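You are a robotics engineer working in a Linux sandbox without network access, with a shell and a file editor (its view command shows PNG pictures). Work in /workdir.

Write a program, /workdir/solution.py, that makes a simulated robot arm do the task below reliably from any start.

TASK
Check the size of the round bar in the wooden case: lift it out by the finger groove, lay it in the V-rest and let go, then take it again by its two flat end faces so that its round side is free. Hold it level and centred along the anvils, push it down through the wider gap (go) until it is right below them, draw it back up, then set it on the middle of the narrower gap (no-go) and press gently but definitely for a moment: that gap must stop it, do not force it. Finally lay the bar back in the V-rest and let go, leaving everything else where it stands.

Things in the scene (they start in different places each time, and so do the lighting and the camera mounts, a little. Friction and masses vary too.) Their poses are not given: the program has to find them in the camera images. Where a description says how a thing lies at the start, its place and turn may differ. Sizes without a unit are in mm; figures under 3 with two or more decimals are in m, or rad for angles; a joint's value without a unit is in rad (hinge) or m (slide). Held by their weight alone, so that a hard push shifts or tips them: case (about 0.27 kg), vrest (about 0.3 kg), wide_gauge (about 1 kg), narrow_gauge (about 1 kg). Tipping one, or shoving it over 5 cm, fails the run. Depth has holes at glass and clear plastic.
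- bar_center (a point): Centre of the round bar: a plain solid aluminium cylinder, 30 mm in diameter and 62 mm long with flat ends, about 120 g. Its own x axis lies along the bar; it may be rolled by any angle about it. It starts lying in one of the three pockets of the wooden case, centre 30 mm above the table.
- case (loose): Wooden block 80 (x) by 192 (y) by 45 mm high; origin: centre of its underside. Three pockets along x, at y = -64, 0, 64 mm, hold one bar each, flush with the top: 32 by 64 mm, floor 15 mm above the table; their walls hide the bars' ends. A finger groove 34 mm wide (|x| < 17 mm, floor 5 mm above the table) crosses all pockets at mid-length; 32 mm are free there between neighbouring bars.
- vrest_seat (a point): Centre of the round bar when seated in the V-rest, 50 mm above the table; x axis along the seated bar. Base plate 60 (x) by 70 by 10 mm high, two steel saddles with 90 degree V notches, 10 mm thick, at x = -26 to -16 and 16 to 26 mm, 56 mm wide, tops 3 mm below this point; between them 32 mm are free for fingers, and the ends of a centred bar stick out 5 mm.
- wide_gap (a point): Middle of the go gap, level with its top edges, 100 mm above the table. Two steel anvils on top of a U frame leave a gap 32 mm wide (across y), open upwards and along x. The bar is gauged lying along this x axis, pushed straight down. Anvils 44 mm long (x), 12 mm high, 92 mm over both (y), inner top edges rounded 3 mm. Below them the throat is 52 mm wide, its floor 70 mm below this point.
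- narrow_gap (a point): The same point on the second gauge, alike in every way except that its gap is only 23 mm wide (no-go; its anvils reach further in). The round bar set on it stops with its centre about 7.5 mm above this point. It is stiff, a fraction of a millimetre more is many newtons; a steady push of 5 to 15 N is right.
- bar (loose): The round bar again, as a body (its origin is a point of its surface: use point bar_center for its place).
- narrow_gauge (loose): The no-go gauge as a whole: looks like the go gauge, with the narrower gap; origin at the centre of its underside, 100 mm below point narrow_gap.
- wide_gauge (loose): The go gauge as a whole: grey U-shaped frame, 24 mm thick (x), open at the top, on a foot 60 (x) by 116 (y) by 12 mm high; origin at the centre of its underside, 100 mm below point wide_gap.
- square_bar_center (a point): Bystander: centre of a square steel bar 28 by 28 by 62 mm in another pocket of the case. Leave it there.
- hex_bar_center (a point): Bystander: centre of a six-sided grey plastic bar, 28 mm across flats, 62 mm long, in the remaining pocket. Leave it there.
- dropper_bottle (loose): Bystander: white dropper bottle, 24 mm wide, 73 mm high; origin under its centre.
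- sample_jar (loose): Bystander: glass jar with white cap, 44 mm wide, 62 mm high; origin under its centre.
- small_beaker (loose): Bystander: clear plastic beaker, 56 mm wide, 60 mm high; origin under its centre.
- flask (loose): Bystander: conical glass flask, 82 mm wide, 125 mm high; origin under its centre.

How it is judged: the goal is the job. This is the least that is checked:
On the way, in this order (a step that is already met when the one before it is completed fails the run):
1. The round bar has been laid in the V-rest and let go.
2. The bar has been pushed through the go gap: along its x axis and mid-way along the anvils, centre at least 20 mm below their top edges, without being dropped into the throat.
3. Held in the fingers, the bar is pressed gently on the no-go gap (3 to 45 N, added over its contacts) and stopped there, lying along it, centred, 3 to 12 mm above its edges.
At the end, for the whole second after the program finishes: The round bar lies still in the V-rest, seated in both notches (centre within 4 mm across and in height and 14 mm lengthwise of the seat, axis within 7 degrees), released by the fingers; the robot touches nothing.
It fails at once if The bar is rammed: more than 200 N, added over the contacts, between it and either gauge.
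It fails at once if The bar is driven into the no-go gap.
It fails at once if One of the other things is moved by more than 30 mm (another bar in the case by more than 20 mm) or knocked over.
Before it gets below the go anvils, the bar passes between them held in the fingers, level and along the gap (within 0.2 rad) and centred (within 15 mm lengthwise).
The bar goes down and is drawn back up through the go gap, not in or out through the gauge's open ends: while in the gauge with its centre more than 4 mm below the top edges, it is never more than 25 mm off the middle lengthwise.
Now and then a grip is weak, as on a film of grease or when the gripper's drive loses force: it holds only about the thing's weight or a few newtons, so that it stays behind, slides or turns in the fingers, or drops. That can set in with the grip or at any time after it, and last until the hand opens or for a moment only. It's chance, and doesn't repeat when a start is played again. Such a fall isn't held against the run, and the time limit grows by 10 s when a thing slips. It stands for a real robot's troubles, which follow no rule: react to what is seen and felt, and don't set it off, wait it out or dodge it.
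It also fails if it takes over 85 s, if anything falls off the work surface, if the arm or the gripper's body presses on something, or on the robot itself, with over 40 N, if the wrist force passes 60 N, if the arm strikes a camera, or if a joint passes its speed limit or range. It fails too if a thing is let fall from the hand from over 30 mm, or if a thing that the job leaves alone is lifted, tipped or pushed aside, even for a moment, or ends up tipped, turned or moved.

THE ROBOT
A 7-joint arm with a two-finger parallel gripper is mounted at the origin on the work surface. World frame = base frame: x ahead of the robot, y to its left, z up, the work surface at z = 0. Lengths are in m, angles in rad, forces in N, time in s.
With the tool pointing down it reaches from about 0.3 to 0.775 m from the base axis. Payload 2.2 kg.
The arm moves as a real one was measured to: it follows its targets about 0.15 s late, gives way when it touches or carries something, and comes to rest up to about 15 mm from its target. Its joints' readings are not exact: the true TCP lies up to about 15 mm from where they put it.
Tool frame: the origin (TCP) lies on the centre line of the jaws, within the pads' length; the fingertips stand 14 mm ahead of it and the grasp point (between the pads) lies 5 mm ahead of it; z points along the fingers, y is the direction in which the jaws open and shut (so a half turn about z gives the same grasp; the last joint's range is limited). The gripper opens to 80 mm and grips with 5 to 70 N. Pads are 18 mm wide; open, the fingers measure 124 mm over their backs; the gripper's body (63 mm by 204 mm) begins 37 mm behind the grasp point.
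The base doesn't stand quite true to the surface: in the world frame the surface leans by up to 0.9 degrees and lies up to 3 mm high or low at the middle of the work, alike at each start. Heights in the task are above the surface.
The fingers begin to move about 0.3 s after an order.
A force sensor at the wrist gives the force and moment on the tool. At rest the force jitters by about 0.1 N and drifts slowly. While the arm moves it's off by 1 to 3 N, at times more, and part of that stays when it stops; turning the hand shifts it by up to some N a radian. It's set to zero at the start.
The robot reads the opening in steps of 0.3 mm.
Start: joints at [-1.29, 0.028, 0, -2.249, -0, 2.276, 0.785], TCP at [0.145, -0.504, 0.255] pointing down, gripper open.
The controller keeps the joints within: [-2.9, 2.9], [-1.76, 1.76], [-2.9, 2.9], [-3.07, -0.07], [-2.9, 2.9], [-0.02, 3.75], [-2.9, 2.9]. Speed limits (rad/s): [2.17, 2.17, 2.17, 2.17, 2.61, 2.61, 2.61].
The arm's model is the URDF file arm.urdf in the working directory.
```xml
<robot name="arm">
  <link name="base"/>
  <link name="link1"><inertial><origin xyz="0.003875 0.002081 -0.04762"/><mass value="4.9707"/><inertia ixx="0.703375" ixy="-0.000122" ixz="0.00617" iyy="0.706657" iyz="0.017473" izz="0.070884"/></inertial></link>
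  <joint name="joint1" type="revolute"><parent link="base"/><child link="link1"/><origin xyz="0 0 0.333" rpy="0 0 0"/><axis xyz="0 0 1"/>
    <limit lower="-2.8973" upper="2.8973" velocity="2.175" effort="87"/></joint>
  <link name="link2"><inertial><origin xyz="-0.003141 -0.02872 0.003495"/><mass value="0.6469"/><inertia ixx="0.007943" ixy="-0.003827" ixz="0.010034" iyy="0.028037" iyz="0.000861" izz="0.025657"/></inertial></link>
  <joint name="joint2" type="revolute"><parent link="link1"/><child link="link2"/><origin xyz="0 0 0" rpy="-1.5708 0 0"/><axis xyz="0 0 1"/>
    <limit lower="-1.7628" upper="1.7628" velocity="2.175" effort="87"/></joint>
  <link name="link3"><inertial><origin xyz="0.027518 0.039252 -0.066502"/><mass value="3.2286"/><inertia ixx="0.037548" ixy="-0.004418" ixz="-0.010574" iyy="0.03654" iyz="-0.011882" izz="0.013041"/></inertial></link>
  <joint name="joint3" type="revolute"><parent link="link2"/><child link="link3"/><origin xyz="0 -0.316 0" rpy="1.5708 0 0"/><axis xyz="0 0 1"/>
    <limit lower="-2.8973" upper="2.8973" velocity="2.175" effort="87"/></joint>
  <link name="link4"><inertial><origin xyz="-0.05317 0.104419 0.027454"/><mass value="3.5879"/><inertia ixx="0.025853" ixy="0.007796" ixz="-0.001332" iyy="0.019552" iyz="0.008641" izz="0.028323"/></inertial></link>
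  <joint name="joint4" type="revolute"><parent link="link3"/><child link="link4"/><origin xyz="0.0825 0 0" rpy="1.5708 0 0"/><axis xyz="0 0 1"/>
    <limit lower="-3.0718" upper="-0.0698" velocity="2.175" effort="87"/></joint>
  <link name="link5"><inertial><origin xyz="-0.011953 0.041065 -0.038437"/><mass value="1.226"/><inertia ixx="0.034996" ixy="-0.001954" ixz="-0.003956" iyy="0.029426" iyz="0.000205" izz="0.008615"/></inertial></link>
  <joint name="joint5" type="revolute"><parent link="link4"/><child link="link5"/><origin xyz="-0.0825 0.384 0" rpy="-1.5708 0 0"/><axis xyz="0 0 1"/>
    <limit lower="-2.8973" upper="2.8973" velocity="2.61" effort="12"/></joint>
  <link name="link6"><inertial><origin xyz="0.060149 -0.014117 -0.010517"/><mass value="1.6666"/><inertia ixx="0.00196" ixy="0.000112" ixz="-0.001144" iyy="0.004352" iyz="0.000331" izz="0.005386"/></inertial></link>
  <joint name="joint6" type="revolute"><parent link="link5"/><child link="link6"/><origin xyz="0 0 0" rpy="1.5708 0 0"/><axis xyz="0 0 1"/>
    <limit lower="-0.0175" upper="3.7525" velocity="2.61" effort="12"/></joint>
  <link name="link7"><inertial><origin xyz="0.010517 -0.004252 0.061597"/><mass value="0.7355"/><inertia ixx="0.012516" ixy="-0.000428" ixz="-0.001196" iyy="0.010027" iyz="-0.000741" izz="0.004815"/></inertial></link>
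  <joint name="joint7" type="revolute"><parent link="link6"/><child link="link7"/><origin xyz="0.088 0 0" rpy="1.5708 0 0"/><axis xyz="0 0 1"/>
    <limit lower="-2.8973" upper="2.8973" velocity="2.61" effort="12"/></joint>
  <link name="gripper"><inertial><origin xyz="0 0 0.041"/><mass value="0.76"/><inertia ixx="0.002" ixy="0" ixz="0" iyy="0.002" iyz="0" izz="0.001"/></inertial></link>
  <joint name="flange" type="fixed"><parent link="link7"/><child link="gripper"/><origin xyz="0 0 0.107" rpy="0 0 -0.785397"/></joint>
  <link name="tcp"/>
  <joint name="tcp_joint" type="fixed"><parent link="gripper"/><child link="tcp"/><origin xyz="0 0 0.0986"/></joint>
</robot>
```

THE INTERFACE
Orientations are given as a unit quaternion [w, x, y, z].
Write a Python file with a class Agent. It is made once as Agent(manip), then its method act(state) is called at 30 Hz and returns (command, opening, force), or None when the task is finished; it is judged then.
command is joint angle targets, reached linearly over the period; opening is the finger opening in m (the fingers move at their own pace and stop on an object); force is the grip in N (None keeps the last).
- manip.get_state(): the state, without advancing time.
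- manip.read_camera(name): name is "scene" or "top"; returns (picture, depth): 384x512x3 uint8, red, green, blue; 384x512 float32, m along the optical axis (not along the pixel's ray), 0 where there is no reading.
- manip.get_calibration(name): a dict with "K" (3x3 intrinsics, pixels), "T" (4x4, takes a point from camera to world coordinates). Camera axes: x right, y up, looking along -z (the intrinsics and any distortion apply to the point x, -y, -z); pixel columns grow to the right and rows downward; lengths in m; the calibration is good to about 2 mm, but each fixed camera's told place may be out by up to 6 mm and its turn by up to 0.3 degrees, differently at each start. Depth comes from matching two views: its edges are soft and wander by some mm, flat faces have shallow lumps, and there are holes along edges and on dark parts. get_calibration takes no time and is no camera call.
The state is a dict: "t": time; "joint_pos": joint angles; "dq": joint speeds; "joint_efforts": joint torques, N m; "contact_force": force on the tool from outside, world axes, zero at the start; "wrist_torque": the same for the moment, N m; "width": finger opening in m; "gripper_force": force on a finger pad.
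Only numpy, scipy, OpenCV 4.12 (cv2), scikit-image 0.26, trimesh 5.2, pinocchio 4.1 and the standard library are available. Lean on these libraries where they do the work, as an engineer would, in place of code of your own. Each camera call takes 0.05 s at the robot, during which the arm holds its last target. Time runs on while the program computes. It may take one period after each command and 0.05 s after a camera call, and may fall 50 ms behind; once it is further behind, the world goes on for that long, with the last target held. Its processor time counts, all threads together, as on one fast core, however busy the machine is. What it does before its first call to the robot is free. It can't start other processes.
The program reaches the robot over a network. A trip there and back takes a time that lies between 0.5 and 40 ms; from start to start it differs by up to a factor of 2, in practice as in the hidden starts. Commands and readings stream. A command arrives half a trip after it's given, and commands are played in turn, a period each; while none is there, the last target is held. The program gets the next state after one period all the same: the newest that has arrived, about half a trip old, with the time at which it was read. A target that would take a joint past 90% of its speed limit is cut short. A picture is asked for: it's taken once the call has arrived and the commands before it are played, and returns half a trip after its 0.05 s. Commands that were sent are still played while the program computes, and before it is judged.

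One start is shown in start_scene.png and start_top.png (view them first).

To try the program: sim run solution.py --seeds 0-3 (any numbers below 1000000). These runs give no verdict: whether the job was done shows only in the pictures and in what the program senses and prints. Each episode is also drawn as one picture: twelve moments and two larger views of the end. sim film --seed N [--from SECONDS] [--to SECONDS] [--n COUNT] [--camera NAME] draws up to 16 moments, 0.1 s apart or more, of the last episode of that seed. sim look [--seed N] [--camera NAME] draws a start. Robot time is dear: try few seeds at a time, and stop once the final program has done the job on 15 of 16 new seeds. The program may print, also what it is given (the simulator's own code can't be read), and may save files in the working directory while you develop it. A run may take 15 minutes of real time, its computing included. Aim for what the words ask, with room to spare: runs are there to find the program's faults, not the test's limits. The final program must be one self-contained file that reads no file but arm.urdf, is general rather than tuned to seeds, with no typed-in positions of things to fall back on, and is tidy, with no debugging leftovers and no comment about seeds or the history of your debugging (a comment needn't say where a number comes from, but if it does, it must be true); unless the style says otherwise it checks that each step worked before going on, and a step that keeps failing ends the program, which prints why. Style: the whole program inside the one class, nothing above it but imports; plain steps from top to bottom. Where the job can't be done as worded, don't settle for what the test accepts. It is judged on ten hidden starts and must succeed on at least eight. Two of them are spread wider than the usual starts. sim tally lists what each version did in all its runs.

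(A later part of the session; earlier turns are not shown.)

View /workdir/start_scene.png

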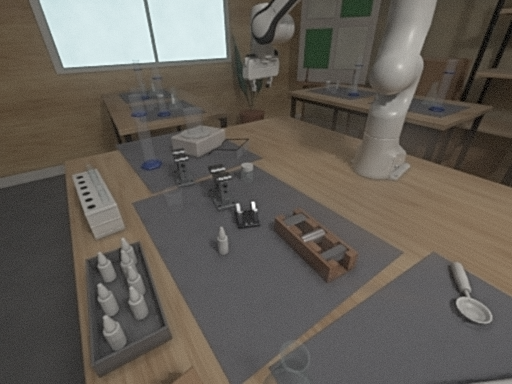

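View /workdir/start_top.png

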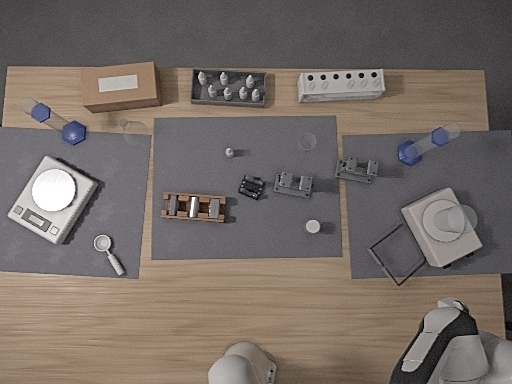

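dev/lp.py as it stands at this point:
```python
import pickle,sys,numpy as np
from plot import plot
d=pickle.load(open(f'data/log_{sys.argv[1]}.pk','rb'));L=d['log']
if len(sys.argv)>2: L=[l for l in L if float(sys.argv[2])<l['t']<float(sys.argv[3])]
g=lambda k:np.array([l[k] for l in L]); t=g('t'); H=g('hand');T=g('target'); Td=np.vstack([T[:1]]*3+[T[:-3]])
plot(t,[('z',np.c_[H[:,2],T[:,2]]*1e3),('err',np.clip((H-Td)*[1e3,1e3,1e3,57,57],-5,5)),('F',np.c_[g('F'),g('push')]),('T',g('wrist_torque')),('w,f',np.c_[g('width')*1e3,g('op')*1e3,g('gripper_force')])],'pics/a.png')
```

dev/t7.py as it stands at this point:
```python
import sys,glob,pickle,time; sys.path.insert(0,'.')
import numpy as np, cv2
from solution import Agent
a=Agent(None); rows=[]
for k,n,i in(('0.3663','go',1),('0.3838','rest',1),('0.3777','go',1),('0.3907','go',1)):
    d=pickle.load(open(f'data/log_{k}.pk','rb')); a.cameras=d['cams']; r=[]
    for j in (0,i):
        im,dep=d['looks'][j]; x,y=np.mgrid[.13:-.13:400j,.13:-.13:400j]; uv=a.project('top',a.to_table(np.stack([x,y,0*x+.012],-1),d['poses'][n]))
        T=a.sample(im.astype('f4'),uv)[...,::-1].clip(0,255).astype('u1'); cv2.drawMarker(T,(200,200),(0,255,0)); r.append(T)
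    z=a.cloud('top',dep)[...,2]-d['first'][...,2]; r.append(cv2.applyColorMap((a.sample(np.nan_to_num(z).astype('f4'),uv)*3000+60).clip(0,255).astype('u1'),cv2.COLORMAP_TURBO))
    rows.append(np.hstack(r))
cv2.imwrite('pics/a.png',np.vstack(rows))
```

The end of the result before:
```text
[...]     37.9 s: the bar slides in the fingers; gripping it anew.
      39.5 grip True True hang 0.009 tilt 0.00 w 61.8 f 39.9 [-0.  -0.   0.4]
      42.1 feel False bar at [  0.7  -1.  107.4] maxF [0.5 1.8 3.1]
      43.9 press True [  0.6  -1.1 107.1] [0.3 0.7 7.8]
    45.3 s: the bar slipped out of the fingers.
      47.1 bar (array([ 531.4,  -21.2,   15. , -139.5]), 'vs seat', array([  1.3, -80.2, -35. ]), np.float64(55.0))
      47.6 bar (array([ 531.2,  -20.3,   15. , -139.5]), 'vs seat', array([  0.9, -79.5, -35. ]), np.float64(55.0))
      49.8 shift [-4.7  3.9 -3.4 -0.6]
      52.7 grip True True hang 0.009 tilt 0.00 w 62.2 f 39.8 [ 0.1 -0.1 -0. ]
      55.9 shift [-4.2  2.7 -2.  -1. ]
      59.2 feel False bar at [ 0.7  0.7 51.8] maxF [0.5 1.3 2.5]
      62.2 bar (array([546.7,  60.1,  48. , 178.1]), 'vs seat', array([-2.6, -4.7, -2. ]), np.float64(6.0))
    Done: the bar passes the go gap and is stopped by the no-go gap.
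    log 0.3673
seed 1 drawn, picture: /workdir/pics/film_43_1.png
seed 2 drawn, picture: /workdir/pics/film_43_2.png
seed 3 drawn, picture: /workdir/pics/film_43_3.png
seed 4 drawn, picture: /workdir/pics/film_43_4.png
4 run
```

```bash
cd /workdir; sim film --seed 2 --from 29.0 --to 30.1 --n 12 --camera scene; sim film --seed 3 --from 34.4 --to 35.4 --n 4 --camera scene; python dev/lp.py 0.3907 32 44; cp pics/a.png pics/c.png; sed -i "s/for k,n,i in(.*/for k,n,i in(('0.3907','go',1),('0.3907','go',5),('0.3777','go',1)):/" dev/t7.py; python dev/t7.py; ls -t pics | head -5
```

View /workdir/pics/a.png

View /workdir/pics/c.png

```text
picture: /workdir/pics/part_1_2.png
picture: /workdir/pics/part_2_3.png
a.png
c.png
part_2_3.png
part_1_2.png
film_43_4.png
```

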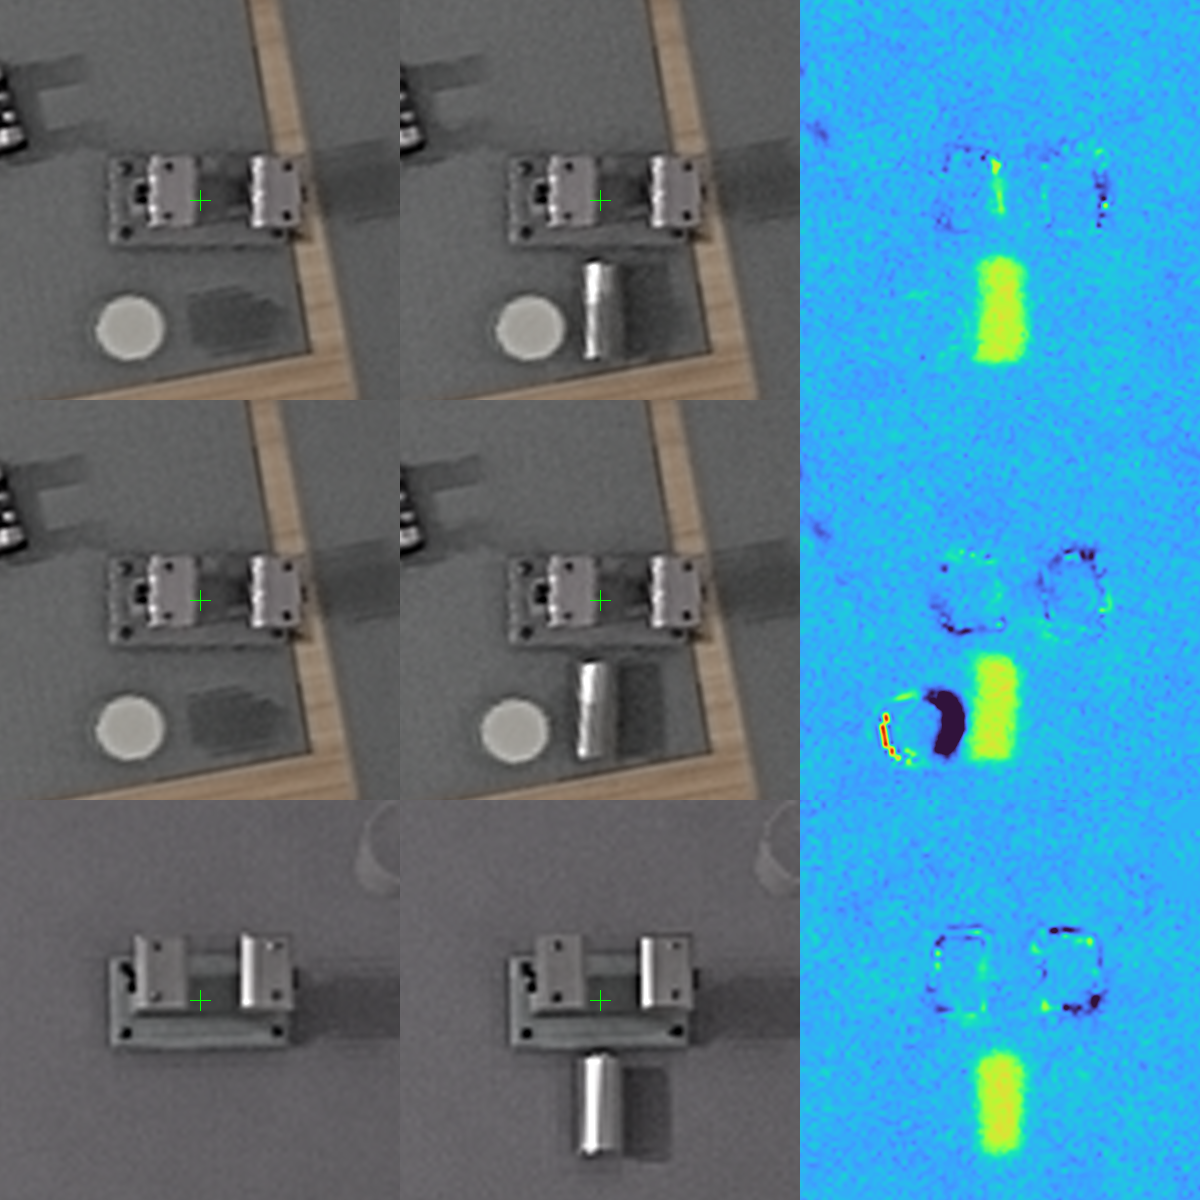

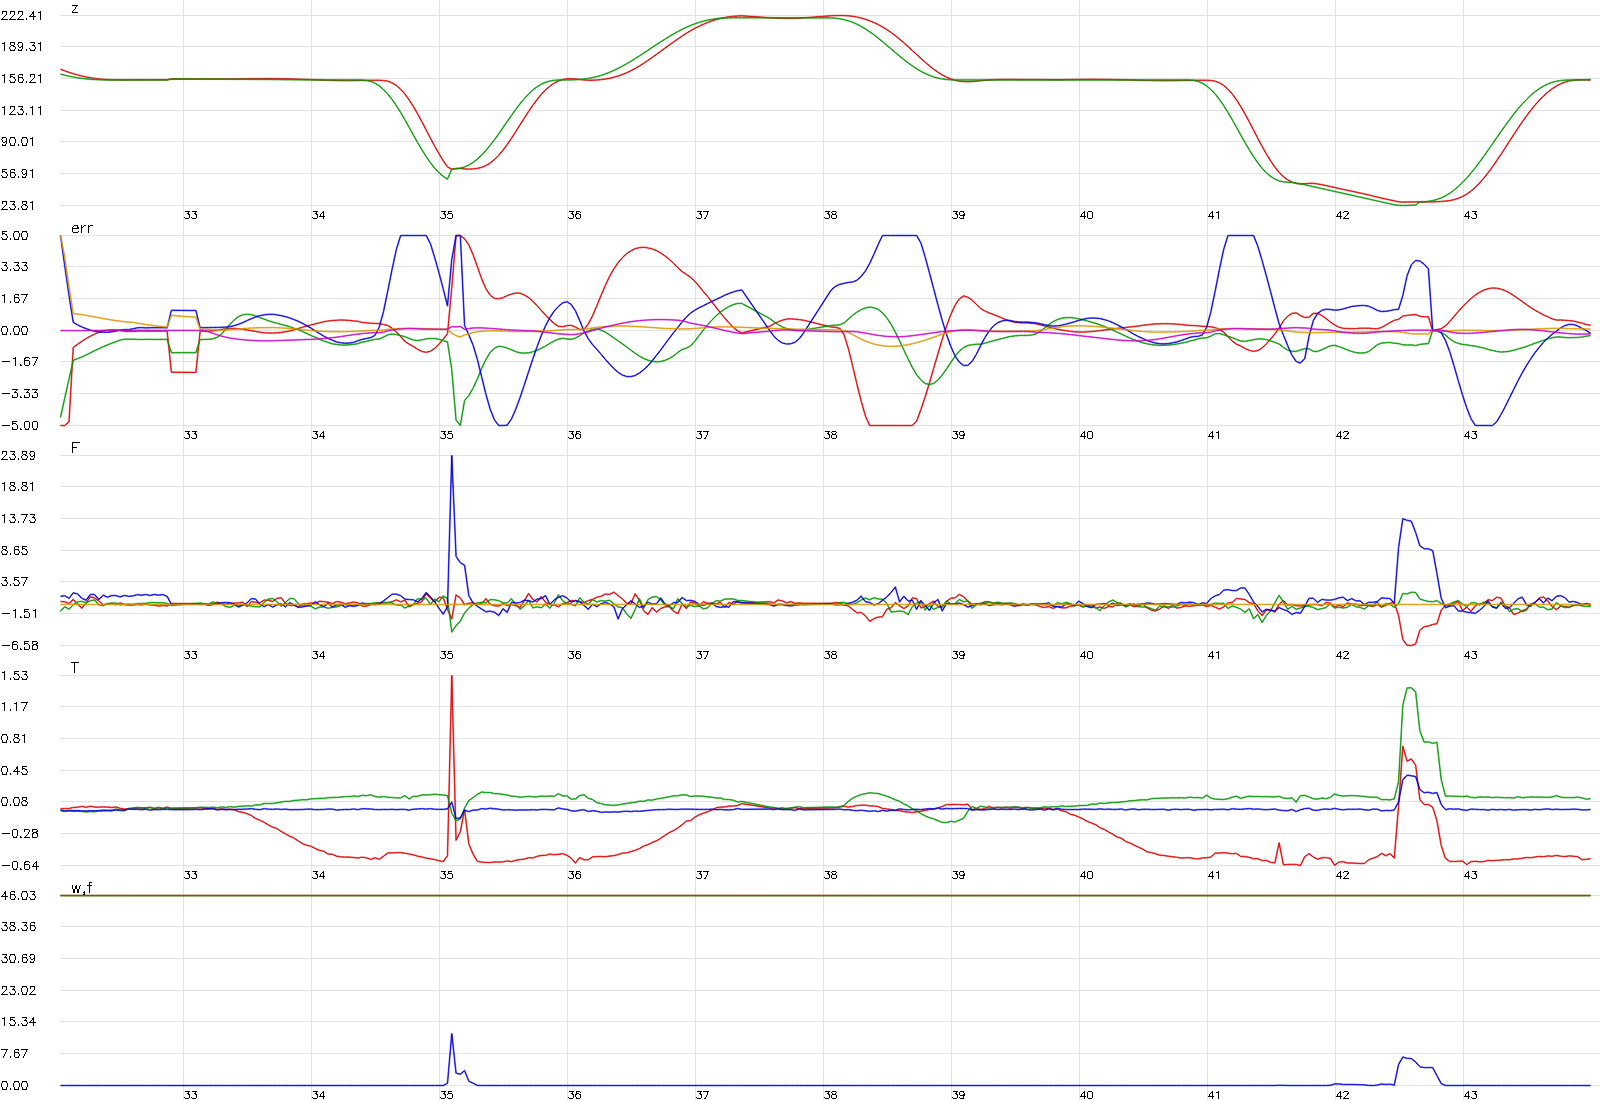

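View /workdir/pics/part_1_2.png

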